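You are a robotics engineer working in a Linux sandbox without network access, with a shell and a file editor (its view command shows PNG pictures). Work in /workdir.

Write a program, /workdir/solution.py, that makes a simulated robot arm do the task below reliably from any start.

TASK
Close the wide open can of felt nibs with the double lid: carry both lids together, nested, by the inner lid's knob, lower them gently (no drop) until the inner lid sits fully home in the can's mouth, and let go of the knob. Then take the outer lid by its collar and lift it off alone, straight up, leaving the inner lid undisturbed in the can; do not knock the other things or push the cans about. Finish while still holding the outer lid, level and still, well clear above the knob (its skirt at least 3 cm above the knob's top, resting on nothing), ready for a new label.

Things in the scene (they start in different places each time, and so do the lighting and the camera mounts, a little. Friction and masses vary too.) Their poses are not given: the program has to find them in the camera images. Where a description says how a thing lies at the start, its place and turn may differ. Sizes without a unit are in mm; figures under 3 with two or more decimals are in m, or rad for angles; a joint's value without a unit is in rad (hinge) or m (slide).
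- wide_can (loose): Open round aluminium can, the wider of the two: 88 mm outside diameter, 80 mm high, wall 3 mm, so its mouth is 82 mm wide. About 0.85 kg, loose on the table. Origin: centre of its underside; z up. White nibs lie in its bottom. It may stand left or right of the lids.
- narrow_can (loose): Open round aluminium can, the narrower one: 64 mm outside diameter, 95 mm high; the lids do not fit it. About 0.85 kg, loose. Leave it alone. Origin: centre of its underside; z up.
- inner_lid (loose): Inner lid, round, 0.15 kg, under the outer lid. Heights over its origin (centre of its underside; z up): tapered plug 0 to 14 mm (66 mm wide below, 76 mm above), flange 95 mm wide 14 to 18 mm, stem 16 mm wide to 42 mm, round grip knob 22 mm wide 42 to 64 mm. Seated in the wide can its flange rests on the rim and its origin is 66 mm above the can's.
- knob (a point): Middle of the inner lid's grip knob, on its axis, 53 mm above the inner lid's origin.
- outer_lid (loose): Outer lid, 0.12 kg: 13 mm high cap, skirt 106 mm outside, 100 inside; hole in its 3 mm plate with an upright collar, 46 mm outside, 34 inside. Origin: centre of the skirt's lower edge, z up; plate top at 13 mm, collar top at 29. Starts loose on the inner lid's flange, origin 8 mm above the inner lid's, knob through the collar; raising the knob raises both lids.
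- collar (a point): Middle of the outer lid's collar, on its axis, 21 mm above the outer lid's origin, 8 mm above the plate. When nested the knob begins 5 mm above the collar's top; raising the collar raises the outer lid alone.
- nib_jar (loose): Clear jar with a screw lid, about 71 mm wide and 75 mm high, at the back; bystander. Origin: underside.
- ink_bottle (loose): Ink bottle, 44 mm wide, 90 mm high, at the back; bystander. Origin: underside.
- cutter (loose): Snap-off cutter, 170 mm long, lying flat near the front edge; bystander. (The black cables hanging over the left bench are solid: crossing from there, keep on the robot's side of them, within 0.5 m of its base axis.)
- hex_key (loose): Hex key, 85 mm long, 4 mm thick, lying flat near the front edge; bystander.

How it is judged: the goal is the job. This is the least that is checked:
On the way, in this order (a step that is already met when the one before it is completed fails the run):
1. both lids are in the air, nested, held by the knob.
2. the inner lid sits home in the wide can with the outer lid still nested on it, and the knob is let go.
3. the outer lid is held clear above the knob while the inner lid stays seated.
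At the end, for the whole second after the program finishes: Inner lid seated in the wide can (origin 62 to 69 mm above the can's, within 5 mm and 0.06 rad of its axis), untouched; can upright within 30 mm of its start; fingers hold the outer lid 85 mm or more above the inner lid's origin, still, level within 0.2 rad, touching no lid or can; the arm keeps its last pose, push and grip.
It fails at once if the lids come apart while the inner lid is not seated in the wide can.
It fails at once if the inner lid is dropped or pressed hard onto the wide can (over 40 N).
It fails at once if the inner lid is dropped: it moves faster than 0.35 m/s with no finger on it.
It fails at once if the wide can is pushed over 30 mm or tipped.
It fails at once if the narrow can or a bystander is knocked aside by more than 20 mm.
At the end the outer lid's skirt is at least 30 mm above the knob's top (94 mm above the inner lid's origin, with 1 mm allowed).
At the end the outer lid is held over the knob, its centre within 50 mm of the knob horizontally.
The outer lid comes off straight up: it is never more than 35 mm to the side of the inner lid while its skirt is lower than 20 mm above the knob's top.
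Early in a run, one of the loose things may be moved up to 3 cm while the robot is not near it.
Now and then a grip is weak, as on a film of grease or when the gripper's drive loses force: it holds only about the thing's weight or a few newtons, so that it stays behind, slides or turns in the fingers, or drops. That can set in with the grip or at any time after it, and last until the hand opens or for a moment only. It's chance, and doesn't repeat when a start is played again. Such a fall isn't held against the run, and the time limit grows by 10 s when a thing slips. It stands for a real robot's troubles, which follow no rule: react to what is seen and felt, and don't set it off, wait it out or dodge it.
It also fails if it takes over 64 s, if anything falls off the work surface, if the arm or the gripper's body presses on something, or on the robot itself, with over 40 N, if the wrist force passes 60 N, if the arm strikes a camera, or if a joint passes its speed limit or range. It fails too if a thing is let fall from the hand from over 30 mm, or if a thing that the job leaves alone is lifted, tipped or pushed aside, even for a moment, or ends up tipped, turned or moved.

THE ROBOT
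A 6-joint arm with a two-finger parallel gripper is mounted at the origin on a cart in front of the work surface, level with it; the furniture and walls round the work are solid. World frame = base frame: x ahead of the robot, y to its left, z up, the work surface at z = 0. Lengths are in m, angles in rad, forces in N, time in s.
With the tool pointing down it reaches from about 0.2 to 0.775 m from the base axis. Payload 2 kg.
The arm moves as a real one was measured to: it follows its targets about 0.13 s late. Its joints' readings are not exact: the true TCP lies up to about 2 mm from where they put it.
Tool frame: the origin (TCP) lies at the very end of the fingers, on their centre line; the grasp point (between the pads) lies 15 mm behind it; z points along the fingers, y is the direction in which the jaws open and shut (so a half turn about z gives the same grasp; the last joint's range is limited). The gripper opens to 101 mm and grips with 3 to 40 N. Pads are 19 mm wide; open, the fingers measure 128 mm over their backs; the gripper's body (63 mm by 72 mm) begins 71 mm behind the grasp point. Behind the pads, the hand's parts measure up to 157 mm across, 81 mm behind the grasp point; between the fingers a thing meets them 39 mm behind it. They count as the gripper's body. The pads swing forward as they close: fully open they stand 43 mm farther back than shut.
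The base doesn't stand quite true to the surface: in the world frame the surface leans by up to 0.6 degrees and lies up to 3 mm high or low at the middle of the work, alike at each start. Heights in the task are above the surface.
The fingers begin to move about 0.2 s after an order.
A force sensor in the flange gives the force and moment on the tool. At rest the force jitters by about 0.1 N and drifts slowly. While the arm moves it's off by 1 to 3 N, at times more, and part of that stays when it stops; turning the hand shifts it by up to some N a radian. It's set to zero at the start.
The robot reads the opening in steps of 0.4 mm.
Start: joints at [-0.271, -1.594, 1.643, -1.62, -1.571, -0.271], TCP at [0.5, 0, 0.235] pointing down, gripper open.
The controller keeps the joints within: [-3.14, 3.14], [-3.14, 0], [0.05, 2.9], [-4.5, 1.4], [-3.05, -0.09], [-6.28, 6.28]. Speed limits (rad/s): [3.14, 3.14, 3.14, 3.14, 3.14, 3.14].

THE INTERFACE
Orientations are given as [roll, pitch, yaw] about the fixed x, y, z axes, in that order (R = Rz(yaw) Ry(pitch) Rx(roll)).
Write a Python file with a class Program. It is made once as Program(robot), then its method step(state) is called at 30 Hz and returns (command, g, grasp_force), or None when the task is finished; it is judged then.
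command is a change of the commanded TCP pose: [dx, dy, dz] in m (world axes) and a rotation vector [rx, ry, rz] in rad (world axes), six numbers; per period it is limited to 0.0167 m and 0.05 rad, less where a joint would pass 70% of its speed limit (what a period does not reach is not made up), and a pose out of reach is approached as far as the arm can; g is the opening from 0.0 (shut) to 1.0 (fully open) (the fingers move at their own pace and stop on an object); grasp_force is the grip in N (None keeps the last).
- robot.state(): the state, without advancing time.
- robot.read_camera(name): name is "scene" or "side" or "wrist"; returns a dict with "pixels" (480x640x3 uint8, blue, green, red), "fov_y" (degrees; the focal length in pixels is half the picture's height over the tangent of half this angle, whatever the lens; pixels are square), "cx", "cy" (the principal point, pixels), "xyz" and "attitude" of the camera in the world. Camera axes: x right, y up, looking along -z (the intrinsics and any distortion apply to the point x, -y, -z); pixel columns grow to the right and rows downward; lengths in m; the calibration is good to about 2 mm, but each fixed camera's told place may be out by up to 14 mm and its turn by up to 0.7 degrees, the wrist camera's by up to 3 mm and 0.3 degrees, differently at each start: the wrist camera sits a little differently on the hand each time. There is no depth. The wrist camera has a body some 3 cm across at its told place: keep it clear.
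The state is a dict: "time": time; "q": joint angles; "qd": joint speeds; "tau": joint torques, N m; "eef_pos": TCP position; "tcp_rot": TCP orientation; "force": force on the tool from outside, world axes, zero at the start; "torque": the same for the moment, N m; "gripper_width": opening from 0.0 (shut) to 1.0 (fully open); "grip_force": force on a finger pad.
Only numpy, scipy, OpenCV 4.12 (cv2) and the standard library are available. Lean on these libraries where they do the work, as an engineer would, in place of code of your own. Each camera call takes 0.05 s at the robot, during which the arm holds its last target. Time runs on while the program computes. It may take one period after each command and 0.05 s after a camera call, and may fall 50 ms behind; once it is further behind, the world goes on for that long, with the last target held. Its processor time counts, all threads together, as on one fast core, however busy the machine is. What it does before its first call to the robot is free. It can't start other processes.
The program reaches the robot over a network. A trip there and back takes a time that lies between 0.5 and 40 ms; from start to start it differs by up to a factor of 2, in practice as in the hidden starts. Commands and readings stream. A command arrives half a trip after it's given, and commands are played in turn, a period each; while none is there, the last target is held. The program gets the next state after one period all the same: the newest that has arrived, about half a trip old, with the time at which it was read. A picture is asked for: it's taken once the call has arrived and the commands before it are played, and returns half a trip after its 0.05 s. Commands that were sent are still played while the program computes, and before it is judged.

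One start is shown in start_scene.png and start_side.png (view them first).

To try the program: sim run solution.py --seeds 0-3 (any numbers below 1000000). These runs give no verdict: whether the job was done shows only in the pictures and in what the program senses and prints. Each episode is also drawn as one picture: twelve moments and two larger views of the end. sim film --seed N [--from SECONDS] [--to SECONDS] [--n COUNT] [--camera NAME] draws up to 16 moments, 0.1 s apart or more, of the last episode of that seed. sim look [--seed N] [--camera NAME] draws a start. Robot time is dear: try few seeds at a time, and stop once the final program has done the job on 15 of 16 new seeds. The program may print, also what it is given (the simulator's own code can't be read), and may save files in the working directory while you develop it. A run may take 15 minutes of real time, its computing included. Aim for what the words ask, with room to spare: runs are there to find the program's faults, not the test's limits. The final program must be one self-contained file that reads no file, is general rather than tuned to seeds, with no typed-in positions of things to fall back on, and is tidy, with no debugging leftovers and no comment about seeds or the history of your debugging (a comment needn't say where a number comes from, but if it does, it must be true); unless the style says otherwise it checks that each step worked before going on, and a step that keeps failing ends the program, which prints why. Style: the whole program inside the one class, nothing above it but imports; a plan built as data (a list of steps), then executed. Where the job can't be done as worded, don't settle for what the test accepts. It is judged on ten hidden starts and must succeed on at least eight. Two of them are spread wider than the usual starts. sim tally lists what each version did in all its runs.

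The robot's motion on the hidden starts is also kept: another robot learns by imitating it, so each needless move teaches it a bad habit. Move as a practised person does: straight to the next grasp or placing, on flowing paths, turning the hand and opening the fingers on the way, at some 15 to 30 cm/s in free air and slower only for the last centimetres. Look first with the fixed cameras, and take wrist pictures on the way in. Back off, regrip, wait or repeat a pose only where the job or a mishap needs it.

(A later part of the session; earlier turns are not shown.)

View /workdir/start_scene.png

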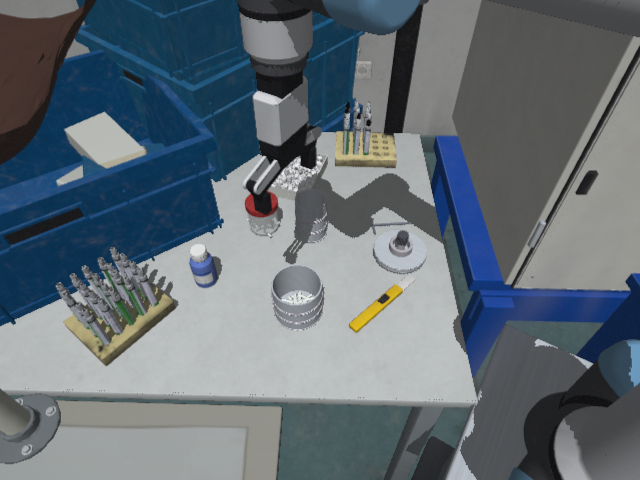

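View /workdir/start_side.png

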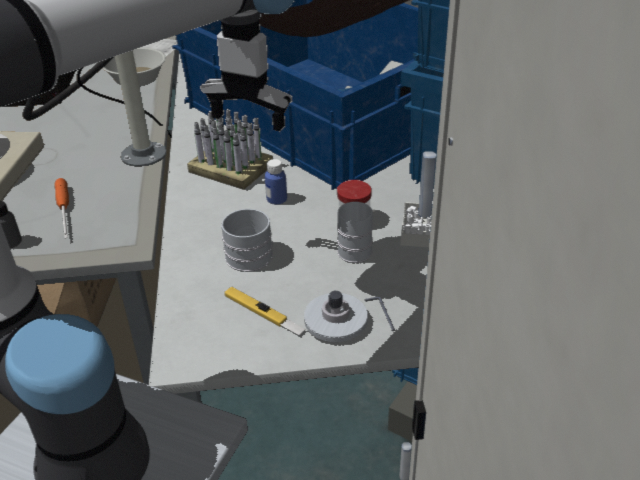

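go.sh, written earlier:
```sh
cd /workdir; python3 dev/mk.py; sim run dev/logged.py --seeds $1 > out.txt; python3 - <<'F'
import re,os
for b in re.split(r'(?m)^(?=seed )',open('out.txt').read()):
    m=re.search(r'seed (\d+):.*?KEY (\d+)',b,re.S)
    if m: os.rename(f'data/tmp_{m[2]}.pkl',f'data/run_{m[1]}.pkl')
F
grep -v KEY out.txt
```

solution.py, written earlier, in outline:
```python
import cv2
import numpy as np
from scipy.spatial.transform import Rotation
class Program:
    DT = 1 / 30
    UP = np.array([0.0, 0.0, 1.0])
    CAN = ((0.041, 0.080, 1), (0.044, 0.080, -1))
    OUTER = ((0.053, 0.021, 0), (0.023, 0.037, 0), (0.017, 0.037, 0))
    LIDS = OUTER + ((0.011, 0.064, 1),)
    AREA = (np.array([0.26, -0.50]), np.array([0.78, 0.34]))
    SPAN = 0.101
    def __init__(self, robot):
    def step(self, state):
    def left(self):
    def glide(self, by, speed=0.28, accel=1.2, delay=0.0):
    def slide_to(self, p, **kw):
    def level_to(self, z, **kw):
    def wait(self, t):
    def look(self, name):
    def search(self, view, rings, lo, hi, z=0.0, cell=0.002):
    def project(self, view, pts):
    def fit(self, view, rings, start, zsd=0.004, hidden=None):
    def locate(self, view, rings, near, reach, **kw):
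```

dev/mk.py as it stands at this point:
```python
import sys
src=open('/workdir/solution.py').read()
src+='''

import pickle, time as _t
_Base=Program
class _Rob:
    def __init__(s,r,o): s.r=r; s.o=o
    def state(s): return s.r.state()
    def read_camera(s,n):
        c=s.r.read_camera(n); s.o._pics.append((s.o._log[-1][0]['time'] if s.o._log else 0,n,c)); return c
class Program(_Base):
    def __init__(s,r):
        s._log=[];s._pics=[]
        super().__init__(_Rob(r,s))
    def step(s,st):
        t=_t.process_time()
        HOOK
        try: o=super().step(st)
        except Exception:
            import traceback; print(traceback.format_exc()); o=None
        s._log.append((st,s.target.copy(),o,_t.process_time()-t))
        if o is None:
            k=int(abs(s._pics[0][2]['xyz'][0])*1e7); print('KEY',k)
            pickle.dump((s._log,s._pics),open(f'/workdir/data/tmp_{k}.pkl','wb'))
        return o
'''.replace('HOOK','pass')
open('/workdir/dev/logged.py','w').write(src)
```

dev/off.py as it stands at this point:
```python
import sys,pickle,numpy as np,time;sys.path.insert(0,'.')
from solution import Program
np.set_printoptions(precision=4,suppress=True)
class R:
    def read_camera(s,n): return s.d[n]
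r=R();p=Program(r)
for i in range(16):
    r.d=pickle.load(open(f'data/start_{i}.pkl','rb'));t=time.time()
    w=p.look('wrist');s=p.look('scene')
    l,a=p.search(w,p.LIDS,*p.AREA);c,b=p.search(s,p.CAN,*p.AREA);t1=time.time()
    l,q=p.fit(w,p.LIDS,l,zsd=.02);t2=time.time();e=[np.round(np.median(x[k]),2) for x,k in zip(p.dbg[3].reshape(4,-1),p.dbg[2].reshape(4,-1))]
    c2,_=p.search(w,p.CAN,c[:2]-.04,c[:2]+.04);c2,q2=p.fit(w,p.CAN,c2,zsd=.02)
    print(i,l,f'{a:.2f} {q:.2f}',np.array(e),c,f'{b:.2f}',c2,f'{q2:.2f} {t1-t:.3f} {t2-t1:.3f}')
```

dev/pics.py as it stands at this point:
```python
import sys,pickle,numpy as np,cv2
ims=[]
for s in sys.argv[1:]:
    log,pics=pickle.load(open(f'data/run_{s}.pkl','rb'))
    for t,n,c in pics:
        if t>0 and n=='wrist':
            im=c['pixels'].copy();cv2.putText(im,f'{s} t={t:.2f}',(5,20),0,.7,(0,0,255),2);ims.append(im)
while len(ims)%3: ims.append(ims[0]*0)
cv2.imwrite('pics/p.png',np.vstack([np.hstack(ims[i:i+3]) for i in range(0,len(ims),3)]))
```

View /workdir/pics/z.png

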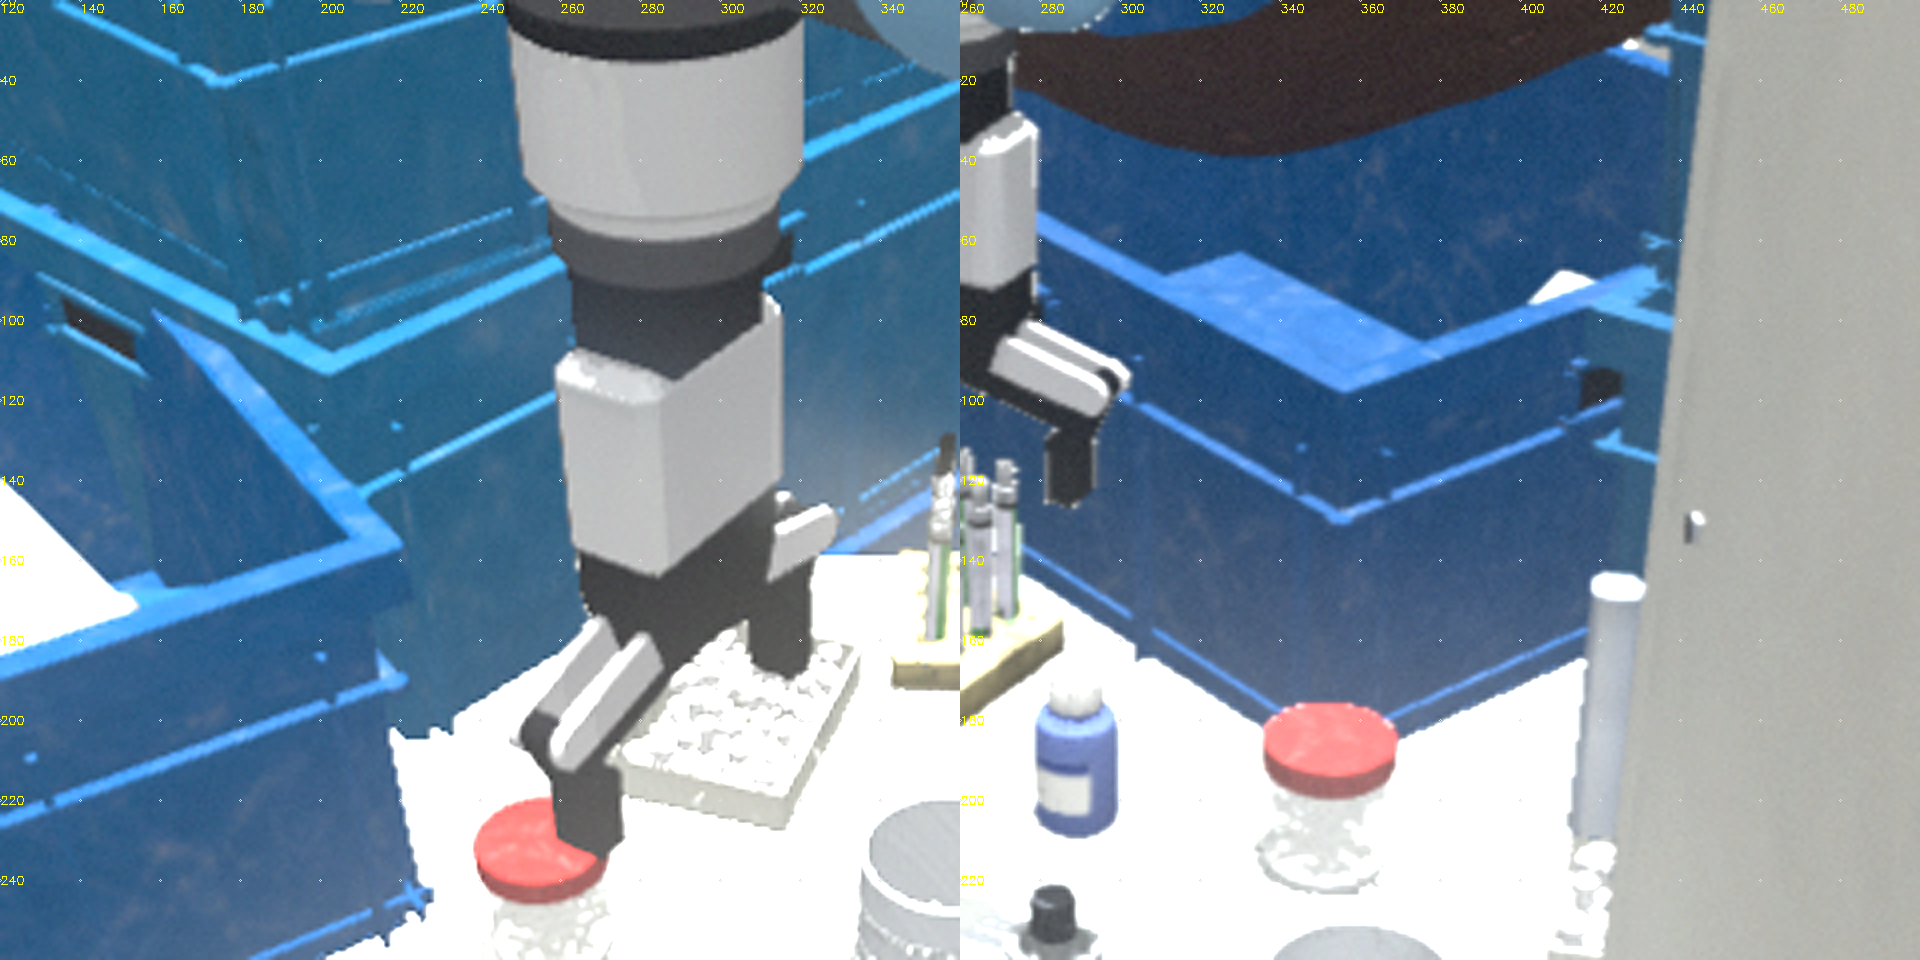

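```bash
cd /workdir; cat > dev/tri.py <<'E'
import sys,pickle,numpy as np,cv2;sys.path.insert(0,'.')
from solution import Program
class R:
    def read_camera(s,n): return s.d[n]
r=R();p=Program(r);r.d=pickle.load(open('data/start_7.pkl','rb'))
A,B=p.look('scene')['P'],p.look('side')['P']
for a,b in(((220,156),(356,98)),((221,190),(356,129)),((255,229),(352,183))):
    X=cv2.triangulatePoints(A,B,np.array(a,float),np.array(b,float));print((X[:3]/X[3]).T)
E
python3 dev/tri.py
```

```text
[[ 0.70040922 -0.07510808  0.24194916]]
[[ 0.7113554  -0.0724381   0.16949204]]
[[ 0.65793347 -0.09236523  0.08183049]]
```

```bash
cd /workdir; cat > solution.py <<'E'
from collections import Counter, deque
from types import SimpleNamespace

import cv2
import numpy as np
from scipy.spatial.transform import Rotation


class Program:
    """Seats the double lid in the wide can, then lifts the outer lid off alone.

    Things are found by matching their circular edges in the pictures. Motion is a sum of
    smooth, overlapping strokes, so a correction blends into the move that is under way.
    Every step of the plan is a generator that yields once per period and returns None if it
    worked, or else the reason why not; its remedy then names the step to go on from.
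    """

    DT = 1 / 30
    UP = np.array([0.0, 0.0, 1.0])
    SPAN = 0.101            # the gripper's full opening
    GRIP = 12.0             # firm, yet the knob slides before it can be pressed in hard
    TRIES = 4

    # Edges as (radius, height, +1 if brighter outside, -1 if brighter inside, 0 if either).
    # The lids' heights are over the inner lid's origin, as when nested.
    CAN = ((0.041, 0.080, 1), (0.044, 0.080, -1))
    OUTER = ((0.053, 0.021, 0), (0.023, 0.037, 0), (0.017, 0.037, 0))
    LIDS = OUTER + ((0.011, 0.064, 1),)
    SEATED = 0.066          # the inner lid's origin over the can's

    # Grasps: the part's width, the opening on the way in, the TCP over the inner lid's origin.
    KNOB = SimpleNamespace(width=0.022, opening=0.046, height=0.044, edges=LIDS)
    COLLAR = SimpleNamespace(width=0.046, opening=0.064, height=0.020, edges=OUTER)

    CARRY_Z = 0.112         # the lids' underside in transit, above the tallest loose thing
    LIFT_OFF = 0.115        # leaves the skirt 59 mm above the knob
    LOOK_Z = 0.23           # TCP height for finding a lost lid
    CAMERA_X_MAX = 0.675    # keeps the wrist camera out of the crates behind the work
    AREA_MIDDLE = np.array([0.52, -0.08, 0.0])      # the stretch of bench that is searched
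    AREA_HALF = np.array([0.26, 0.42])

    def __init__(self, robot):
        cv2.setNumThreads(1)
        self.robot = robot
        self.plan = [
            # name, action, its arguments, remedy
            ("survey", self.survey, (), self.look_from_higher),
            ("reach for knob", self.reach, (self.KNOB,), self.recover_lids),
            ("grip knob", self.grasp, (self.KNOB,), self.recover_lids),
            ("carry to can", self.carry, (), self.recover_carry),
            ("seat inner lid", self.seat, (), self.recover_carry),
            ("let go of knob", self.let_go, (), self.recover_lids),
            ("reach for collar", self.reach, (self.COLLAR,), self.recover_outer),
            ("grip collar", self.grasp, (self.COLLAR,), self.recover_outer),
            ("lift outer lid", self.lift_outer, (), self.recover_outer),
        ]
        self.runner = self.execute()
        self.strokes = []
        self.sink = 0.0
        self.opening = self.SPAN
        self.forces = deque(maxlen=15)
        self.target = self.turned = self.down = self.mount = None
        self.lids = self.can = None
        self.yaw = 0.0

    # ------------------------------------------------------------------ execution

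    def step(self, state):
        self.state = state
        self.tcp = np.array(state["eef_pos"])
        self.width = state["gripper_width"] * self.SPAN
        self.forces.append(np.array(state["force"]))
        if self.target is None:
            self.target = self.tcp.copy()
            self.turned = self.down = Rotation.from_euler("xyz", state["tcp_rot"])
        try:
            next(self.runner)
        except StopIteration:
            return None
        return self.advance(), self.opening / self.SPAN, self.GRIP

    def execute(self):
        names = [entry[0] for entry in self.plan]
        failures = Counter()
        index = 0
        while index < len(self.plan):
            name, action, arguments, remedy = self.plan[index]
            fault = yield from action(*arguments)
            if fault is None:
                index += 1
                continue
            failures[name] += 1
            print(f"{self.state['time']:.1f} s, {name}: {fault}")
            self.brake()
            if failures[name] >= self.TRIES:
                print(f"Giving up: '{name}' failed {self.TRIES} times.")
                yield from self.settle()
                return
            resume = yield from remedy()
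            if resume is None:
                print("Giving up: no lid is seen lying so that it can be gripped.")
                return
            index = names.index(resume)
        print("Done: the inner lid is seated and the outer lid is held above it.")

    # ------------------------------------------------------------------ steps

    def survey(self):
        """Finds the lids and the wide can before moving."""
        scene, wrist = self.look("scene"), self.look("wrist")
        self.mount = wrist.rot.inv().apply(self.tcp - wrist.eye)
        lids = self.locate(wrist, self.LIDS, self.AREA_MIDDLE, self.AREA_HALF)
        if lids.match > 0.45:
            from_scene = self.locate(scene, self.LIDS, lids.pos, 0.04)
            shift = (lids.pos - from_scene.pos) * [1, 1, 0] * (from_scene.match > 0.4)
        else:
            lids, shift = self.locate(scene, self.LIDS, self.AREA_MIDDLE, self.AREA_HALF), 0.0
        can = self.locate(scene, self.CAN, self.AREA_MIDDLE, self.AREA_HALF)
        can.pos = can.pos + shift       # the scene camera's error, as measured on the lids
        for name in ("wrist", "side"):
            if can.match < 0.6:
                view = wrist if name == "wrist" else self.look(name)
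                other = self.locate(view, self.CAN, self.AREA_MIDDLE, self.AREA_HALF)
                can = max(can, other, key=lambda found: found.match)
        if lids.match < 0.4:
            return "the lids are not seen"
        if can.match < 0.5:
            return "the wide can is not seen"
        self.lids, self.can = lids, can.pos
        self.lids.fresh = False
        yield from ()

    def reach(self, part):
        """Brings the open fingers round a part, taking a last look on the way in."""
        self.opening = part.opening
        for _ in range(3):
            if self.is_over(self.lids) and self.lids.fresh:
                break
            hover = self.lids.pos + 0.095 * self.lids.axis
            sideways = max(self.slide_to(hover), self.aim_hand(self.lids))
            self.rise_to(hover[2], delay=max(0.0, sideways - 0.7))
            while np.linalg.norm(self.remaining()[:3]) > 0.03:
                yield
            seen = self.locate(self.look("wrist"), part.edges, self.lids.pos, 0.045, self.lids.axis)
            if seen.match < 0.4:
                return "the lid is not where it was"
            self.lids = seen
        else:
            return "the lid keeps moving"
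        grip_at = self.lids.pos + part.height * self.lids.axis
        turning = self.aim_hand(self.lids)
        self.glide(grip_at - self.goal(), speed=0.13, delay=max(0.0, turning - 0.4))
        free = self.usual_force()
        while np.linalg.norm(self.remaining()[:3]) > 0.002:
            if np.linalg.norm(self.forces[-1] - free) > 10:
                self.back_out(0.02)
                return "the fingers met something"
            yield

    def grasp(self, part):
        """Closes the fingers and checks their opening and force."""
        self.opening = 0.0
        firm = 0
        for _ in range(45):
            yield
            firm = firm + 1 if self.state["grip_force"] > 0.6 * self.GRIP else 0
            if firm >= 3 or self.width < part.width - 0.008:
                break
        if not self.holds(part):
            return f"the fingers closed to {self.width * 1000:.0f} mm"
        if firm < 3:
            return "the grip is weak"
        self.held = SimpleNamespace(offset=-part.height * self.UP)

    def carry(self):
        """Lifts the lids and swings them over the can, measuring both on the way."""
        top = max(self.CARRY_Z, self.lids.pos[2] + 0.03) - self.held.offset[2]
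        self.rise_to(top)
        while self.remaining()[2] > 0.032:
            if not self.holds(self.KNOB):
                return "the lids slipped from the fingers"
            yield
        self.aim_hand()
        if self.apart(self.target, self.can) < 0.07:
            self.slide_to(self.lookout())       # the lids would hide the can from here
            yield from self.settle()
        else:
            self.slide_to(self.can)
            while self.remaining()[2] > 0.003 or self.apart(self.target, self.can) > 0.085:
                if not self.holds(self.KNOB):
                    return "the lids slipped from the fingers"
                yield
        view = self.look("wrist")
        if not self.measure_held(view):
            return "the lids are not seen in the hand"
        can = self.locate(view, self.CAN, self.can, 0.045, count=3)
        if can.match < 0.35:
            return "the wide can is not where it was"
        self.can = can.pos
        self.level_held()
        self.slide_to(self.can - self.held.offset)
        self.rise_to(max(self.goal()[2], self.CARRY_Z - 0.006 - self.held.offset[2]))
        while np.linalg.norm(self.remaining()[:3]) > 0.012:
            if not self.holds(self.KNOB):
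                return "the lids slipped from the fingers"
            yield

    def seat(self):
        """Lowers the lids, ever more slowly, until the rim takes their weight."""
        home = self.can[2] + self.SEATED - self.held.offset[2]
        touched = False
        while not touched and self.tcp[2] > home - 0.005:
            if not self.holds(self.KNOB):
                return "the lids slipped from the fingers"
            self.sink = min(self.sink + 0.02, np.clip(4 * (self.target[2] - home), 0.010, 0.11))
            yield
            touched = self.forces[-1][2] - self.usual_force()[2] > 3.5
        self.back_out(0.0)
        if touched and abs(self.tcp[2] - home) < 0.0035:
            return None
        yield from self.settle()
        if not self.is_seated(self.measure_lids(self.look("wrist"))):
            return "the lid did not go home"

    def let_go(self):
        """Opens to the collar's width and checks that the lids sit in the can."""
        self.opening = self.COLLAR.opening
        for _ in range(45):
            yield
            if self.width > 0.042:
                break
        else:
            return "the fingers did not open"
        self.lids = self.measure_lids(self.look("wrist"))
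        if not self.is_seated(self.lids):
            return "the lid is not seated"
        self.lids.axis = self.UP
        self.seated_at = self.lids.pos

    def lift_outer(self):
        """Lifts the outer lid straight up and checks that it hangs level in a firm grip."""
        free = self.usual_force()
        top = self.seated_at[2] + self.LIFT_OFF + self.COLLAR.height
        self.rise_to(top, speed=0.22)
        while self.strokes:
            if not self.holds(self.COLLAR):
                return "the outer lid slipped from the fingers"
            if free[2] - self.forces[-1][2] > 12:
                return "the outer lid is caught"
            yield
        if self.apart(self.target, self.seated_at) > 0.015 or self.lean(self.lids.axis) > 0.05:
            self.aim_hand()                     # it had fallen askew or aside
            self.slide_to(self.seated_at)
        yield from self.settle()
        if not (self.holds(self.COLLAR) and self.measure_held(self.look("wrist"))):
            return "the outer lid is not in the hand"
        if self.held.offset[2] < -self.COLLAR.height - 0.005 or self.lean(self.held.axis) > 0.12:
            return "the outer lid has shifted in the fingers"
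        yield
        if not self.holds(self.COLLAR) or self.state["grip_force"] < 0.5 * self.GRIP:
            return "the grip on the collar has gone weak"

    # ------------------------------------------------------------------ remedies

    def look_from_higher(self):
        self.rise_to(self.goal()[2] + 0.04)
        yield from self.settle()
        return "survey"

    def recover_carry(self):
        """Tries the can again if the lids are still in the hand, else fetches them."""
        yield from self.settle()
        if self.holds(self.KNOB):
            found = self.hunt(self.look("wrist"), self.LIDS, self.tcp)
            if found is None or np.linalg.norm(found.pos + self.KNOB.height * found.axis - self.tcp) < 0.025:
                if found is not None and self.is_seated(found):
                    return "let go of knob"
                return "carry to can"
        return (yield from self.recover_lids())

    def recover_lids(self):
        if not (yield from self.find_again(self.KNOB)):
            return None
        return "let go of knob" if self.is_seated(self.lids) else "reach for knob"

    def recover_outer(self):
        """Sets the outer lid back if it is still held, then finds it for a new grip."""
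        yield from self.settle()
        if self.holds(self.COLLAR) and self.tcp[2] > self.lids.pos[2] + self.COLLAR.height + 0.004:
            yield from self.put_back()
        if not (yield from self.find_again(self.COLLAR)):
            return None
        return "reach for collar"

    def put_back(self):
        self.measure_held(self.look("wrist"))
        self.level_held()
        self.slide_to(self.seated_at - self.held.offset)
        yield from self.settle()
        home = self.seated_at[2] - self.held.offset[2]
        while self.target[2] > home and self.holds(self.COLLAR):
            self.sink = min(self.sink + 0.02, np.clip(4 * (self.target[2] - home), 0.015, 0.15))
            yield
            if self.forces[-1][2] - self.usual_force()[2] > 4:
                self.back_out(0.0)
                break
        self.sink = 0.0

    def find_again(self, part):
        """Opens the hand and finds the lid: under the fingers, else from higher up."""
        self.opening = max(part.opening, self.width + 0.01)
        for _ in range(40):
            yield
            if self.width > self.opening - 0.004 and not self.strokes:
                break
        found = self.hunt(self.look("wrist"), part.edges, self.tcp, askew=False)
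        if found is None or not self.is_over(found):
            self.rise_to(self.LOOK_Z)
            while self.remaining()[2] > 0.03:
                yield
            self.aim_hand()
            if found is None:
                yield from self.settle()
                found = self.hunt(self.look("wrist"), part.edges, self.tcp)
            if found is None:
                self.slide_to(self.locate(self.look("scene"), part.edges, self.AREA_MIDDLE, self.AREA_HALF).pos)
                yield from self.settle()
                found = self.hunt(self.look("wrist"), part.edges, self.tcp)
            if found is None:
                return False
            found.fresh = False
        self.lids = found
        return True

    # ------------------------------------------------------------------ judging the state

    def holds(self, part):
        return abs(self.width - part.width) < 0.0045

    def is_seated(self, lids):
        return (lids.match > 0.3 and self.lean(lids.axis) < 0.08 and self.apart(lids.pos, self.can) < 0.012
                and abs(lids.pos[2] - self.can[2] - self.SEATED) < 0.0055)

    def is_over(self, lids):
        """Whether the hand is headed for the lid's axis, so that it can go straight in."""
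        return np.linalg.norm(np.cross(self.goal() - lids.pos, lids.axis)) < 0.010

    def usual_force(self):
        return np.median(self.forces, axis=0)

    def lookout(self):
        """A place beside the can from which the wrist camera sees its whole rim."""
        side = np.sign(self.AREA_MIDDLE[1] - self.can[1]) or 1.0
        return self.can + [-0.04, 0.10 * side, 0.0]

    def lean(self, axis):
        return np.arccos(np.clip(axis @ self.UP, -1, 1))

    @staticmethod
    def apart(a, b):
        return np.linalg.norm((a - b)[:2])

    def tilt(self, axis):
        """The least rotation that takes the vertical to the axis."""
        return Rotation.from_rotvec(np.cross(self.UP, axis) / np.sinc(self.lean(axis) / np.pi))

    # ------------------------------------------------------------------ motion

    def advance(self):
        """One period's command: every stroke's next share, plus the lowering speed."""
        move = np.array([0, 0, -self.sink * self.DT, 0, 0, 0])
        for stroke in self.strokes:
            stroke.phase += self.DT / stroke.time
            u = np.clip(stroke.phase, 0, 1)
            share = u * u * (3 - 2 * u)
            move += (share - stroke.done) * stroke.by
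            stroke.done = share
        self.strokes = [stroke for stroke in self.strokes if stroke.phase < 1]
        self.target = self.target + move[:3]
        self.turned = Rotation.from_rotvec(move[3:]) * self.turned
        self.last_move = move
        return move

    def add_stroke(self, by, time, delay=0.0):
        self.strokes.append(SimpleNamespace(by=by, time=time, phase=-delay / time, done=0.0))
        return time

    def remaining(self):
        return sum(((1 - stroke.done) * stroke.by for stroke in self.strokes), np.zeros(6))

    def goal(self):
        return self.target + self.remaining()[:3]

    def glide(self, by, speed=0.28, delay=0.0):
        length = np.linalg.norm(by)
        time = max(1.5 * length / speed, np.sqrt(6 * length / 1.2), 0.1)
        return self.add_stroke(np.r_[by, 0, 0, 0], time, delay)

    def slide_to(self, point):
        return self.glide((point - self.goal()) * [1, 1, 0])

    def rise_to(self, z, **pace):
        return self.glide((z - self.goal()[2]) * self.UP, **pace)

    def turn_to(self, rotation):
        by = (rotation * self.turned.inv()).as_rotvec() - self.remaining()[3:]
        angle = np.linalg.norm(by)
        if angle < 0.01:
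            return 0.0
        return self.add_stroke(np.r_[0, 0, 0, by], max(1.5 * angle / 1.3, 0.35))

    def aim_hand(self, lids=None):
        """Points the hand down, or along a lid's axis, turned no more than the camera needs."""
        arm = np.linalg.norm(self.mount) * 0.47
        room = self.CAMERA_X_MAX - max(self.lids.pos[0], self.can[0])
        needed = np.arccos(np.clip(room / arm, 0, 1))
        if needed > abs(self.yaw) + 0.15:
            self.yaw = np.copysign(needed, self.yaw or self.can[1] - self.lids.pos[1])
        upright = Rotation.from_rotvec(self.yaw * self.UP) * self.down
        return self.turn_to(upright if lids is None else self.tilt(lids.axis) * upright)

    def level_held(self):
        """Tips the hand to level a lid that has turned in the fingers."""
        if self.lean(self.held.axis) > 0.07:
            fix = self.tilt(self.held.axis).inv()
            self.turn_to(fix * self.held.hand)
            self.held.offset = fix.apply(self.held.offset)

    def brake(self):
        """Ends the motion under way in a short run-out, unless it is already backing out."""
        if not any(getattr(stroke, "escape", False) for stroke in self.strokes):
            self.sink = 0.0
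            self.strokes = [SimpleNamespace(by=self.last_move * 0.3 / self.DT / 1.5, time=0.3, phase=0.5, done=0.5)]

    def back_out(self, height):
        """Stops at a contact: takes back what the arm lags by, then rises."""
        self.sink, self.strokes = 0.0, []
        self.add_stroke(np.r_[0, 0, np.clip(self.tcp[2] - self.target[2], 0, 0.03), 0, 0, 0], 2 * self.DT)
        self.glide(height * self.UP)
        self.strokes[-1].escape = True

    def settle(self):
        for _ in range(150):
            if not self.strokes and np.linalg.norm(self.tcp - self.target) < 0.001:
                return
            yield

    # ------------------------------------------------------------------ vision

    def look(self, name):
        shot = self.robot.read_camera(name)
        focal = shot["pixels"].shape[0] / 2 / np.tan(np.radians(shot["fov_y"]) / 2)
        lens = np.array([[focal, 0, shot["cx"]], [0, focal, shot["cy"]], [0, 0, 1]])
        rot, eye = Rotation.from_euler("xyz", shot["attitude"]), np.array(shot["xyz"])
        world_to_camera = np.diag([1, -1, -1]) @ rot.as_matrix().T
        grey = cv2.cvtColor(shot["pixels"], cv2.COLOR_BGR2GRAY).astype(np.float32)
        return SimpleNamespace(matrix=lens @ world_to_camera @ np.c_[np.eye(3), -eye],
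                               eye=eye, rot=rot, grey=grey, hand=self.turned)

    def locate(self, view, edges, near, half, axis=UP, count=1):
        """Finds a thing of known height and lean within +-half of a place."""
        cell = 0.002 if np.max(half) > 0.1 else 0.0015
        fits = [self.fit(view, edges, pos, axis) for _, pos in self.search(view, edges, near, half, axis, cell, count)]
        return max(fits, key=lambda found: found.match)

    def measure_lids(self, view):
        """The lids' full pose, expected at the can's mouth."""
        near = self.can + self.SEATED * self.UP
        (_, pos), = self.search(view, self.LIDS, near, 0.015, self.UP, 0.0015)
        return self.fit(view, self.LIDS, pos, self.UP, loose=True)

    def measure_held(self, view):
        """Measures where the outer lid hangs from the TCP; False if it isn't there."""
        tcp = view.eye + view.rot.apply(self.mount)
        best = None
        for slid in (0.0, 0.007, 0.014):
            near = tcp + self.held.offset - slid * self.UP
            (_, pos), = self.search(view, self.OUTER, near, 0.009, self.UP, 0.0015)
            found = self.fit(view, self.OUTER, pos, self.UP, loose=True)
            best = found if best is None or found.match > best.match else best
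            if best.match > 0.36:
                break
        if best.match < 0.25:
            return False
        self.held = SimpleNamespace(offset=best.pos - tcp, axis=best.axis, hand=view.hand)
        return True

    def hunt(self, view, edges, near, askew=True):
        """Finds a lid of unknown height and lean round a place; None if there is none."""
        axes = [self.UP]
        for ring in (1, 2, 3) if askew else ():
            lean, around = 0.22 * ring, np.linspace(0, 2 * np.pi, 6 * ring, endpoint=False)
            axes += list(np.c_[np.sin(lean) * np.cos(around), np.sin(lean) * np.sin(around), np.cos(lean) + 0 * around])
        best = None
        for group in filter(None, (axes[:1], axes[1:])):
            guesses = [(score, pos, axis) for axis in group for z in np.arange(-0.014, 0.13, 0.014)
                       for score, pos in self.search(view, edges, np.r_[near[:2], z], 0.13, axis, 0.003)
                       if -0.012 < pos[2] < 0.13]
            for _, pos, axis in sorted(guesses, key=lambda guess: -guess[0])[:6]:
                found = self.fit(view, edges, pos, axis, loose=True)
                best = found if best is None or found.match > best.match else best
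            if best.match > 0.5:
                break
        if self.lean(best.axis) < 0.06:
            best.axis = self.UP
        return best if best.match > 0.36 else None

    def search(self, view, edges, near, half, axis, cell, count=1):
        """Coarse matching: warps the picture onto each edge's plane and correlates the
        directions of its gradients with a ring's. Returns the best (score, position) pairs."""
        frame = self.tilt(axis).as_matrix()
        pad = int(max(edge[0] for edge in edges) / cell) + 3
        middle = np.ceil(np.ones(2) * half / cell).astype(int)
        corner = near - frame[:, :2] @ (middle + pad) * cell
        score = 0.0
        for height in {edge[1] for edge in edges}:
            plane = np.vstack([np.c_[frame[:, :2] * cell, corner + height * axis], [0, 0, 1]])
            flat = cv2.warpPerspective(view.grey, view.matrix @ plane, tuple(2 * (middle + pad) + 1),
                                       flags=cv2.INTER_LINEAR | cv2.WARP_INVERSE_MAP,
                                       borderMode=cv2.BORDER_REPLICATE)
            flat = cv2.log(flat + 20)
            gx, gy = cv2.Scharr(flat, -1, 1, 0, scale=1 / 32), cv2.Scharr(flat, -1, 0, 1, scale=1 / 32)
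            power = gx * gx + gy * gy + 0.015 ** 2
            radii = [edge[0] / cell for edge in edges if edge[1] == height]
            k = int(max(radii)) + 2
            y, x = np.mgrid[-k:k + 1, -k:k + 1]
            bands = [np.clip(1.2 - abs(np.hypot(x, y) - radius), 0, 1) for radius in radii]
            ring, twice = sum(band / band.sum() for band in bands), 2 * np.arctan2(y, x)
            score = (score + cv2.filter2D((gx * gx - gy * gy) / power, -1, ring * np.cos(twice))
                     + cv2.filter2D(2 * gx * gy / power, -1, ring * np.sin(twice)))
        score = score[pad:-pad, pad:-pad].copy()
        peaks = []
        for _ in range(count):
            _, value, _, at = cv2.minMaxLoc(score)
            peaks.append((value, near + frame[:, :2] @ (np.array(at) - middle) * cell))
            cv2.circle(score, at, int(0.008 / cell), -1.0, cv2.FILLED)
        return peaks

    @staticmethod
    def project(view, points):
        scaled = points @ view.matrix[:, :3].T + view.matrix[:, 3]
        return scaled[:, :2] / scaled[:, 2:]

    def fit(self, view, edges, start, axis, loose=False):
        """Fine matching: robust least squares on the edges found across the projected circles.
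        Height and lean are free if loose. 'match' is the share of the circles that is confirmed."""
        around = np.linspace(0, 2 * np.pi, 60, endpoint=False)
        radial = np.tile(np.c_[np.cos(around), np.sin(around), 0 * around], (len(edges), 1))
        radius, height, polarity = np.repeat(np.array(edges), len(around), axis=0).T[:, :, None]
        stiffness = np.array([0.02, 0.02] + ([0.01, 0.1, 0.1] if loose else [0.004, 1e-4, 1e-4])) ** -2
        frame, rows = self.tilt(axis), np.arange(len(radial))
        change = np.zeros(5)
        for reach in (6.0, 4.0, 3.0, 2.0, 1.5, 1.5)[0 if loose else 1:]:
            rot = Rotation.from_rotvec(np.r_[change[3:], 0]) * frame
            arms = rot.apply(radial * radius + height * self.UP)
            points = start + change[:3] + arms
            pixel = self.project(view, points)
            along = self.project(view, points + 1e-4 * rot.apply(np.cross(self.UP, radial))) - pixel
            along /= np.linalg.norm(along, axis=1, keepdims=True)
            normal = along[:, ::-1] * [-1, 1]
            offset, strength = self.edge_offsets(view, pixel, normal, along, polarity, reach)
            shifts = list(np.eye(3)) + [np.cross(about, arms) for about in np.eye(3)[:2]]
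            jacobian = np.stack([((self.project(view, points + 1e-4 * shift) - pixel) * normal).sum(1) / 1e-4
                                 for shift in shifts], axis=1)
            update = np.zeros(5)
            for _ in range(4):
                weight = strength / (1 + ((offset - jacobian @ update) / (reach / 3)) ** 2)
                update = np.linalg.solve(jacobian.T @ (weight[:, None] * jacobian) + np.diag(stiffness),
                                         jacobian.T @ (weight * offset) - stiffness * change)
            change += update
        confirmed = (strength > 0) & (abs(offset - jacobian @ update) < 1.0)
        return SimpleNamespace(pos=start + change[:3], match=confirmed.mean(), fresh=True,
                               axis=Rotation.from_rotvec(np.r_[change[3:], 0]).apply(axis))

    @staticmethod
    def edge_offsets(view, pixel, normal, along, polarity, reach):
        """For each pixel: how far along its normal the edge lies, and a weight (0 if none)."""
        steps = np.arange(-reach - 1, reach + 1.01, 0.5)
        line = pixel[:, None] + steps[:, None] * normal[:, None]
        left, middle, right = (cv2.remap(view.grey, (line + side * along[:, None]).astype(np.float32), None,
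                                         cv2.INTER_CUBIC, borderMode=cv2.BORDER_REPLICATE) for side in (-1.5, 0, 1.5))
        profile = (left + middle + right) / 3
        slope = profile[:, 2:] - profile[:, :-2]
        slope = np.where(polarity == 0, abs(slope), slope * polarity)
        before, at, after = slope[:, :-2], slope[:, 1:-1], slope[:, 2:]
        crosswise = abs(right - left)[:, 2:-2] / 3
        peak = (at >= before) & (at > after) & (at > 2) & (crosswise < 0.5 * at)
        best = np.arange(len(pixel)), np.argmax(peak * at * np.exp(-(steps[2:-2] / reach) ** 2), axis=1)
        bend = np.maximum(2 * at[best] - before[best] - after[best], 1e-3)
        offset = steps[2:-2][best[1]] + 0.25 * (after[best] - before[best]) / bend
        usable = peak[best] & np.all((pixel > 4) & (pixel < np.array(view.grey.shape[::-1]) - 5), axis=1)
        return offset * usable, np.clip(at[best] / 8, 0, 1) * usable
E
python3 - <<'E'
s=open('/workdir/dev/mk.py').read()
s=s.replace("    def step(s,st):","""    def _d(s,tag,f):
        print(f"  {s.state['time']:.2f} {tag}",None if f is None else (np.round(f.pos*1e3,1).tolist(),np.round(f.axis[:2],3).tolist(),round(float(f.match),2)))
        return f
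    def locate(s,v,e,*a,**k): return s._d('loc%d'%len(e),super().locate(v,e,*a,**k))
    def measure_lids(s,v): return s._d('lids',super().measure_lids(v))
    def hunt(s,*a,**k): return s._d('hunt',super().hunt(*a,**k))
    def fit(s,*a,**k):
        s._f=super().fit(*a,**k); return s._f
    def measure_held(s,v):
        r=super().measure_held(v); print('  held',r,np.round(s.held.offset*1e3,1),np.round(getattr(s.held,'axis',s.UP)[:2],3),round(s._f.match,2),'yaw',round(s.yaw,2)); return r
    def back_out(s,h):
        print(f"  {s.state['time']:.2f} contact dz {(s.tcp[2]-(s.can[2]+s.SEATED-s.held.offset[2]))*1e3:.1f}" if hasattr(s,'held') else 'hit',np.round(s.forces[-1]-s.usual_force(),1)); super().back_out(h)
    def step(s,st):""")
open('/workdir/dev/mk.py','w').write(s)
E
cat > dev/off.py <<'E'
import sys,pickle,numpy as np,time;sys.path.insert(0,'.')
from solution import Program
np.set_printoptions(precision=4,suppress=True)
class R:
    def read_camera(s,n): return s.d[n]
r=R();p=Program(r)
for i in range(16):
    r.d=pickle.load(open(f'data/start_{i}.pkl','rb'));o=[]
    for c in('wrist','scene','side'):
        v=p.look(c)
        for e in(p.LIDS,p.CAN):
            fs=[p.fit(v,e,q,p.UP) for _,q in p.search(v,e,p.AREA_MIDDLE,p.AREA_HALF,p.UP,.002,12)]
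            o.append(f'{fs[0].match:.2f}/{max([f.match for f in fs if p.apart(f.pos,fs[0].pos)>.006]):.2f}')
    v=p.look('wrist');t=time.time();h=p.hunt(v,p.LIDS,np.array([.5,-.08,0]));print(i,o,h and (h.pos,h.axis,round(h.match,2)),round(time.time()-t,2))
from types import SimpleNamespace as S
for s in(0,1):
    log,pics=pickle.load(open(f'data/run_{s}.pkl','rb'));w=[c for t,n,c in pics if n=='wrist']
    r.d={'wrist':w[0]};v=p.look('wrist');p.mount=v.rot.inv().apply(np.array([.5,0,.235])-v.eye)
    for k,h in((2,.045),(3,.045),(4,.045),(5,.021),(6,.021)):
        r.d={'wrist':w[k]};v=p.look('wrist');tcp=v.eye+v.rot.apply(p.mount)
        for e in (p.OUTER,p.LIDS):
            (_,q),=p.search(v,e,tcp-h*p.UP,.009,p.UP,.0015);f=p.fit(v,e,q,p.UP,True);print(s,k,len(e),(f.pos-tcp)*1e3,f.axis[:2],round(f.match,2),end='  ')
        print()
E
python3 dev/off.py
```

```text
0 ['0.76/0.30', '0.58/0.51', '0.57/0.44', '0.96/0.38', '0.44/0.36', '0.88/0.38'] (array([ 0.5095, -0.0639, -0.0033]), array([0., 0., 1.]), np.float64(0.77)) 0.13
1 ['0.82/0.39', '0.50/0.50', '0.70/0.40', '0.88/0.35', '0.70/0.45', '0.82/0.32'] (array([ 0.5421, -0.0668, -0.004 ]), array([0., 0., 1.]), np.float64(0.81)) 0.13
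2 ['0.62/0.28', '0.95/0.36', '0.75/0.57', '0.96/0.36', '0.59/0.47', '0.72/0.36'] (array([ 0.6186, -0.0805, -0.0016]), array([0., 0., 1.]), np.float64(0.63)) 0.13
3 ['0.77/0.39', '0.47/0.17', '0.70/0.42', '0.86/0.42', '0.68/0.42', '0.32/0.33'] (array([ 0.5472, -0.0808, -0.0034]), array([0., 0., 1.]), np.float64(0.78)) 0.13
4 ['0.89/0.30', '0.94/0.50', '0.69/0.44', '0.93/0.40', '0.70/0.44', '0.98/0.41'] (array([ 0.5598, -0.0147, -0.0071]), array([0., 0., 1.]), np.float64(0.91)) 0.16
5 ['0.82/0.32', '0.94/0.47', '0.75/0.43', '0.95/0.42', '0.69/0.39', '0.97/0.38'] (array([ 0.5509, -0.0283, -0.0033]), array([0., 0., 1.]), np.float64(0.88)) 0.17
6 ['0.71/0.33', '0.89/0.48', '0.76/0.44', '0.89/0.39', '0.76/0.35', '0.76/0.35'] (array([ 0.4223, -0.0522, -0.0022]), array([0., 0., 1.]), np.float64(0.72)) 0.16
7 ['0.78/0.36', '1.00/0.49', '0.70/0.45', '0.98/0.38', '0.63/0.42', '0.96/0.40'] (array([ 0.5066, -0.0409, -0.004 ]), array([0., 0., 1.]), np.float64(0.76)) 0.16
8 ['0.89/0.34', '0.97/0.47', '0.68/0.46', '0.92/0.45', '0.67/0.38', '0.82/0.31'] (array([ 0.5589, -0.0121, -0.0023]), array([0., 0., 1.]), np.float64(0.93)) 0.16
9 ['0.75/0.41', '0.96/0.52', '0.76/0.46', '0.97/0.47', '0.60/0.36', '0.87/0.36'] (array([ 0.5658, -0.1577, -0.0032]), array([0., 0., 1.]), np.float64(0.73)) 0.14
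10 ['0.57/0.32', '0.94/0.31', '0.75/0.48', '0.73/0.38', '0.73/0.43', '0.68/0.33'] (array([ 0.6216, -0.1236, -0.0062]), array([0., 0., 1.]), np.float64(0.56)) 0.13
11 ['0.75/0.30', '1.00/0.59', '0.78/0.58', '1.00/0.34', '0.69/0.42', '0.99/0.32'] (array([ 0.4058, -0.1933, -0.0005]), array([0., 0., 1.]), np.float64(0.77)) 0.13
12 ['0.68/0.31', '0.50/0.19', '0.70/0.48', '0.96/0.38', '0.75/0.48', '0.31/0.38'] (array([ 0.5031, -0.2272, -0.0016]), array([0.0586, 0.1455, 0.9876]), np.float64(0.57)) 0.13
13 ['0.82/0.34', '0.48/0.34', '0.78/0.44', '0.93/0.35', '0.69/0.41', '0.62/0.36'] (array([ 0.5501, -0.0731, -0.001 ]), array([0., 0., 1.]), np.float64(0.81)) 0.13
14 ['0.72/0.28', '0.59/0.29', '0.75/0.58', '0.93/0.34', '0.71/0.47', '0.33/0.31'] (array([ 0.4385, -0.1691, -0.0046]), array([0., 0., 1.]), np.float64(0.72)) 0.13
15 ['0.82/0.44', '0.97/0.50', '0.75/0.58', '0.90/0.48', '0.73/0.38', '0.87/0.39'] (array([ 0.5502, -0.1071, -0.0027]), array([0., 0., 1.]), np.float64(0.81)) 0.13
0 2 3 [ -0.4073  -1.2413 -43.2369] [ 0.0019 -0.0063] 0.44  0 2 4 [ -0.848   -1.2606 -43.8952] [ 0.0168 -0.0009] 0.38  
0 3 3 [ -0.5094  -1.2473 -43.3228] [ 0.0048 -0.0053] 0.46  0 3 4 [ -0.9078  -1.2472 -43.9394] [ 0.018  -0.0018] 0.4  
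0 4 3 [ -0.2491  -1.3017 -43.9253] [ 0.0127 -0.002 ] 0.57  0 4 4 [ -0.3532  -1.2264 -44.1056] [ 0.0149 -0.0059] 0.56  
0 5 3 [ -0.2035  -1.4947 -19.6286] [ 0.007  -0.0065] 0.53  0 5 4 [ -0.3246  -1.5693 -19.8318] [0.0116 0.0002] 0.54  
0 6 3 [ -0.1999  -1.4646 -19.8458] [ 0.0063 -0.0082] 0.64  0 6 4 [ -0.0916  -1.468  -19.6946] [ 0.0031 -0.0077] 0.54  
1 2 3 [ -0.2633   1.0907 -44.7155] [ 0.0022 -0.0122] 0.46  1 2 4 [ -0.4843   0.8925 -44.9637] [0.0111 0.0066] 0.4  
1 3 3 [ -0.085    1.2727 -44.3578] [ 0.0015 -0.0177] 0.44  1 3 4 [ -0.3948   1.028  -44.8718] [0.0117 0.0063] 0.41  
1 4 3 [  0.1425   0.4196 -44.4067] [ 0.0015 -0.0083] 0.6  1 4 4 [ -0.2156   0.0905 -44.8237] [0.0134 0.0149] 0.57  
1 5 3 [  0.1584   1.4089 -20.1503] [-0.0043  0.0045] 0.55  1 5 4 [ -0.3257   1.4777 -20.8806] [ 0.0131 -0.0021] 0.55  
1 6 3 [  0.5994   1.3062 -20.4396] [-0.0158  0.0036] 0.67  1 6 4 [  0.3021   1.1501 -20.5209] [-0.0067  0.014 ] 0.5
```

```bash
cd /workdir; python3 - <<'E'
s=open('solution.py').read()
def rep(a,b):
    global s
    assert s.count(a)==1,(s.count(a),a); s=s.replace(a,b)
rep("        lids = self.locate(wrist, self.LIDS, self.AREA_MIDDLE, self.AREA_HALF)\n        if lids.match > 0.45:","        self.camera_ahead = wrist.eye[0] - self.tcp[0]\n        lids = self.locate(wrist, self.LIDS, self.AREA_MIDDLE, self.AREA_HALF)\n        if lids.match > 0.52:")
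rep("(from_scene.match > 0.4)","(from_scene.match > 0.5)")
rep("if can.match < 0.6:","if can.match < 0.65:")
rep("if lids.match < 0.4:","if lids.match < 0.45:")
rep("if can.match < 0.5:","if can.match < 0.55:")
rep("if seen.match < 0.4:","if seen.match < 0.45:")
rep("if can.match < 0.35:","if can.match < 0.52:")
rep("""        arm = np.linalg.norm(self.mount) * 0.47
""","")
rep("room / arm","room / self.camera_ahead")
rep("delay=max(0.0, turning - 0.4))","delay=max(turning - 0.4, 8 * self.apart(grip_at, self.target) * (self.lean(self.lids.axis) < 0.1)))")
rep("""                found = self.fit(view, edges, pos, axis, loose=True)
                best = found if best is None or found.match > best.match else best
            if best.match > 0.5:
                break
""","""                fits += [self.fit(view, edges, pos, axis, loose=True, reach=reach) for reach in (3.0, 6.0)]
            best = max(fits, key=lambda found: found.match)
            if best.match > 0.6:
                break
""")
rep("""        best = None
        for group""","""        fits = []
        for group""")
rep("best.match > 0.36 else None","best.match > 0.48 else None")
rep("def fit(self, view, edges, start, axis, loose=False):","def fit(self, view, edges, start, axis, loose=False, reach=4.0):")
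rep("for reach in (6.0, 4.0, 3.0, 2.0, 1.5, 1.5)[0 if loose else 1:]:","for reach in (reach, 3.0, 2.0, 1.5, 1.5):")
rep("""                if found is not None and self.is_seated(found):
                    return "let go of knob"
""","")
open('solution.py','w').write(s)
E
python3 dev/off.py | sed -n 13p; bash dev/go.sh 2-5;  bash dev/go.sh 9-12
```

```text
12 ['0.68/0.31', '0.50/0.19', '0.70/0.48', '0.96/0.38', '0.75/0.48', '0.31/0.38'] None 4.02
seed 2: ran (8.85 s)
  peaks (forces smoothed over 0.04 s; joint_speed as a share of its limit): {'wrist_N': 10.79, 'joint_speed': 0.44}
  printed:
      0.00 loc4 ([618.1, -80.4, -2.4], [-0.0, 0.0], 0.63)
      0.00 loc4 ([613.0, -64.0, -12.5], [0.0, -0.0], 0.75)
      0.00 loc2 ([504.2, 131.0, -10.9], [0.0, -0.0], 0.96)
      1.13 loc4 ([618.9, -79.0, -4.7], [-0.0, 0.0], 0.76)
      held True [  1.   -0.5 -41.4] [-0.005  0.015] 0.48 yaw 0.9
      3.56 loc2 ([509.9, 120.5, -2.6], [0.0, -0.0], 0.87)
      5.12 contact dz 1.0 [-2.  -0.8  6.8]
      5.55 lids ([509.2, 121.3, 64.4], [0.019, -0.008], 0.55)
      held True [  1.1  -0.7 -19.9] [ 0.001 -0.002] 0.74 yaw 0.9
    Done: the inner lid is seated and the outer lid is held above it.
seed 3: ran (8.82 s)
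  peaks (forces smoothed over 0.04 s; joint_speed as a share of its limit): {'wrist_N': 8.1, 'joint_speed': 0.19}
  printed:
      0.00 loc4 ([547.4, -80.3, -2.8], [0.0, 0.0], 0.77)
      0.00 loc4 ([552.0, -77.2, -6.7], [0.0, 0.0], 0.71)
      0.00 loc2 ([553.2, -329.5, -2.2], [0.0, -0.0], 0.86)
      0.77 loc4 ([547.2, -79.4, -2.8], [0.0, 0.0], 0.74)
      held True [ -0.8  -0.3 -42.5] [ 0.019 -0.001] 0.4 yaw 0.0
      3.29 loc2 ([547.7, -333.3, 0.1], [0.0, 0.0], 0.89)
      5.05 contact dz -1.0 [-0.4  0.5  5.8]
      5.48 lids ([548.2, -336.5, 65.6], [0.014, 0.043], 0.49)
      held True [ -0.1  -0.7 -20.3] [ 0.015 -0.001] 0.61 yaw 0.0
    Done: the inner lid is seated and the outer lid is held above it.
seed 4: ran (8.29 s)
  peaks (forces smoothed over 0.04 s; joint_speed as a share of its limit): {'wrist_N': 9.68, 'joint_speed': 0.19}
  printed:
      0.00 loc4 ([560.4, -14.5, -7.4], [0.0, 0.0], 0.9)
      0.00 loc4 ([559.3, -17.1, -6.8], [0.0, 0.0], 0.69)
      0.00 loc2 ([553.8, 142.7, -0.8], [0.0, 0.0], 0.93)
      0.78 loc4 ([559.3, -13.6, -6.4], [0.0, 0.0], 0.73)
      held True [  0.2  -0.3 -41.6] [-0.009  0.005] 0.38 yaw 0.0
      2.91 loc2 ([558.0, 142.7, -3.7], [0.0, -0.0], 0.93)
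      4.59 contact dz -0.2 [-1.2  0.3  7.1]
      5.03 lids ([557.3, 143.0, 61.4], [0.015, -0.011], 0.58)
      held True [  0.5  -0.7 -21. ] [-0.003 -0.005] 0.63 yaw 0.0
    Done: the inner lid is seated and the outer lid is held above it.
seed 5: ran (9.07 s, 0.05 s of it while the program computed)
  peaks (forces smoothed over 0.04 s; joint_speed as a share of its limit): {'wrist_N': 14.24, 'joint_speed': 0.19}
  printed:
      0.00 loc4 ([551.3, -27.9, -4.3], [0.0, 0.0], 0.81)
      0.00 loc4 ([558.6, -29.0, -5.5], [0.0, 0.0], 0.75)
      0.00 loc2 ([434.0, -250.6, 0.4], [0.0, 0.0], 0.95)
      0.85 loc4 ([550.4, -26.8, -5.3], [0.0, 0.0], 0.71)
      held True [ -0.4  -2.1 -42. ] [ 0.006 -0.005] 0.39 yaw 0.0
      3.44 loc2 ([425.2, -246.8, -0.5], [0.0, 0.0], 0.57)
      5.30 contact dz -2.0 [-0.8  1.2  8.9]
      5.73 lids ([424.9, -247.2, 63.1], [0.02, 0.012], 0.57)
      held True [  0.2  -1.8 -19.7] [0.013 0.008] 0.64 yaw 0.0
    Done: the inner lid is seated and the outer lid is held above it.
seed 2 drawn, picture: /workdir/pics/film_24_2.png
seed 3 drawn, picture: /workdir/pics/film_24_3.png
seed 4 drawn, picture: /workdir/pics/film_24_4.png
seed 5 drawn, picture: /workdir/pics/film_24_5.png
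4 run
seed 9: ran (12.16 s, 1.86 s of it while the program computed)
  peaks (forces smoothed over 0.04 s; joint_speed as a share of its limit): {'wrist_N': 10.26, 'joint_speed': 0.18}
  printed:
      0.00 loc4 ([565.9, -157.0, -2.6], [0.0, 0.0], 0.75)
      0.00 loc4 ([559.0, -149.6, -7.1], [-0.0, -0.0], 0.75)
      0.00 loc2 ([453.0, -216.8, -3.2], [0.0, -0.0], 0.97)
      1.04 loc4 ([565.3, -155.9, -4.7], [0.0, 0.0], 0.71)
      held True [ -0.6  -2.5 -40.8] [0.005 0.017] 0.4 yaw 0.0
      3.13 loc2 ([459.1, -224.3, -0.6], [0.0, -0.0], 0.41)
    3.1 s, carry to can: the wide can is not where it was
      3.59 hunt None
      held True [ -0.6  -2.5 -40.3] [-0.004  0.002] 0.41 yaw 0.0
      6.43 loc2 ([460.8, -225.1, 0.7], [-0.0, 0.0], 0.93)
      8.43 contact dz -1.1 [-1.6  1.1  7.1]
      8.86 lids ([460.4, -225.3, 64.9], [0.015, 0.011], 0.58)
      held True [  0.2  -2.1 -20.1] [0.006 0.001] 0.64 yaw 0.0
    Done: the inner lid is seated and the outer lid is held above it.
seed 10: ran (8.84 s, 0.08 s of it while the program computed)
  peaks (forces smoothed over 0.04 s; joint_speed as a share of its limit): {'wrist_N': 8.64, 'joint_speed': 0.47}
  printed:
      0.00 loc4 ([621.5, -123.2, -5.6], [-0.0, 0.0], 0.59)
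      0.00 loc4 ([625.4, -121.5, -6.3], [-0.0, 0.0], 0.75)
      0.00 loc2 ([577.5, 59.3, -1.0], [0.0, -0.0], 0.73)
      1.23 loc4 ([620.3, -122.8, -4.5], [0.0, 0.0], 0.74)
      held True [ -1.4   0.3 -43.2] [0.012 0.01 ] 0.41 yaw 0.95
      3.42 loc2 ([574.6, 55.4, -2.7], [0.0, 0.0], 0.71)
      5.14 contact dz -0.8 [-1.6 -0.1  6.7]
      5.58 lids ([574.7, 58.1, 63.8], [0.018, -0.018], 0.51)
      held True [ -1.8   0.1 -21.6] [0.014 0.007] 0.59 yaw 0.95
    Done: the inner lid is seated and the outer lid is held above it.
seed 11: ran (8.78 s)
  peaks (forces smoothed over 0.04 s; joint_speed as a share of its limit): {'wrist_N': 16.78, 'joint_speed': 0.21}
  printed:
      0.00 loc4 ([406.0, -192.6, 0.1], [0.0, 0.0], 0.75)
      0.00 loc4 ([404.3, -196.2, -3.7], [0.0, 0.0], 0.78)
      0.00 loc2 ([451.6, -36.4, -3.5], [0.0, -0.0], 1.0)
      1.23 loc4 ([405.9, -193.6, -4.3], [0.0, 0.0], 0.62)
      held True [  0.3  -2.2 -41.1] [0.009 0.019] 0.47 yaw 0.0
      3.42 loc2 ([456.9, -29.0, -2.8], [-0.0, 0.0], 0.76)
      4.98 contact dz 0.9 [-2.7  0.5 10.1]
      5.42 lids ([456.8, -29.5, 64.0], [0.011, 0.008], 0.59)
      held True [  0.9  -1.9 -22.9] [-0.002  0.009] 0.77 yaw 0.0
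    Done: the inner lid is seated and the outer lid is held above it.
seed 12: ran (8.92 s, 0.07 s of it while the program computed)
  peaks (forces smoothed over 0.04 s; joint_speed as a share of its limit): {'wrist_N': 7.78, 'joint_speed': 0.19}
  printed:
      0.00 loc4 ([503.5, -226.3, 0.2], [0.0, 0.0], 0.7)
      0.00 loc4 ([503.2, -227.8, -3.2], [-0.0, 0.0], 0.69)
      0.00 loc2 ([483.0, -379.5, -0.7], [0.0, 0.0], 0.96)
      1.36 loc4 ([504.5, -225.4, -0.6], [0.0, 0.0], 0.68)
      held True [ -0.2  -0.  -42.9] [0.012 0.003] 0.45 yaw 0.0
      3.49 loc2 ([484.6, -377.8, 2.0], [0.0, 0.0], 0.9)
      5.15 contact dz -0.9 [-0.8  0.7  5.3]
      5.58 lids ([484.0, -379.6, 66.5], [0.024, 0.021], 0.57)
      held True [  0.7  -0.7 -19. ] [0.004 0.008] 0.66 yaw 0.0
    Done: the inner lid is seated and the outer lid is held above it.
seed 9 drawn, picture: /workdir/pics/film_28_9.png
seed 10 drawn, picture: /workdir/pics/film_28_10.png
seed 11 drawn, picture: /workdir/pics/film_28_11.png
seed 12 drawn, picture: /workdir/pics/film_28_12.png
4 run
```

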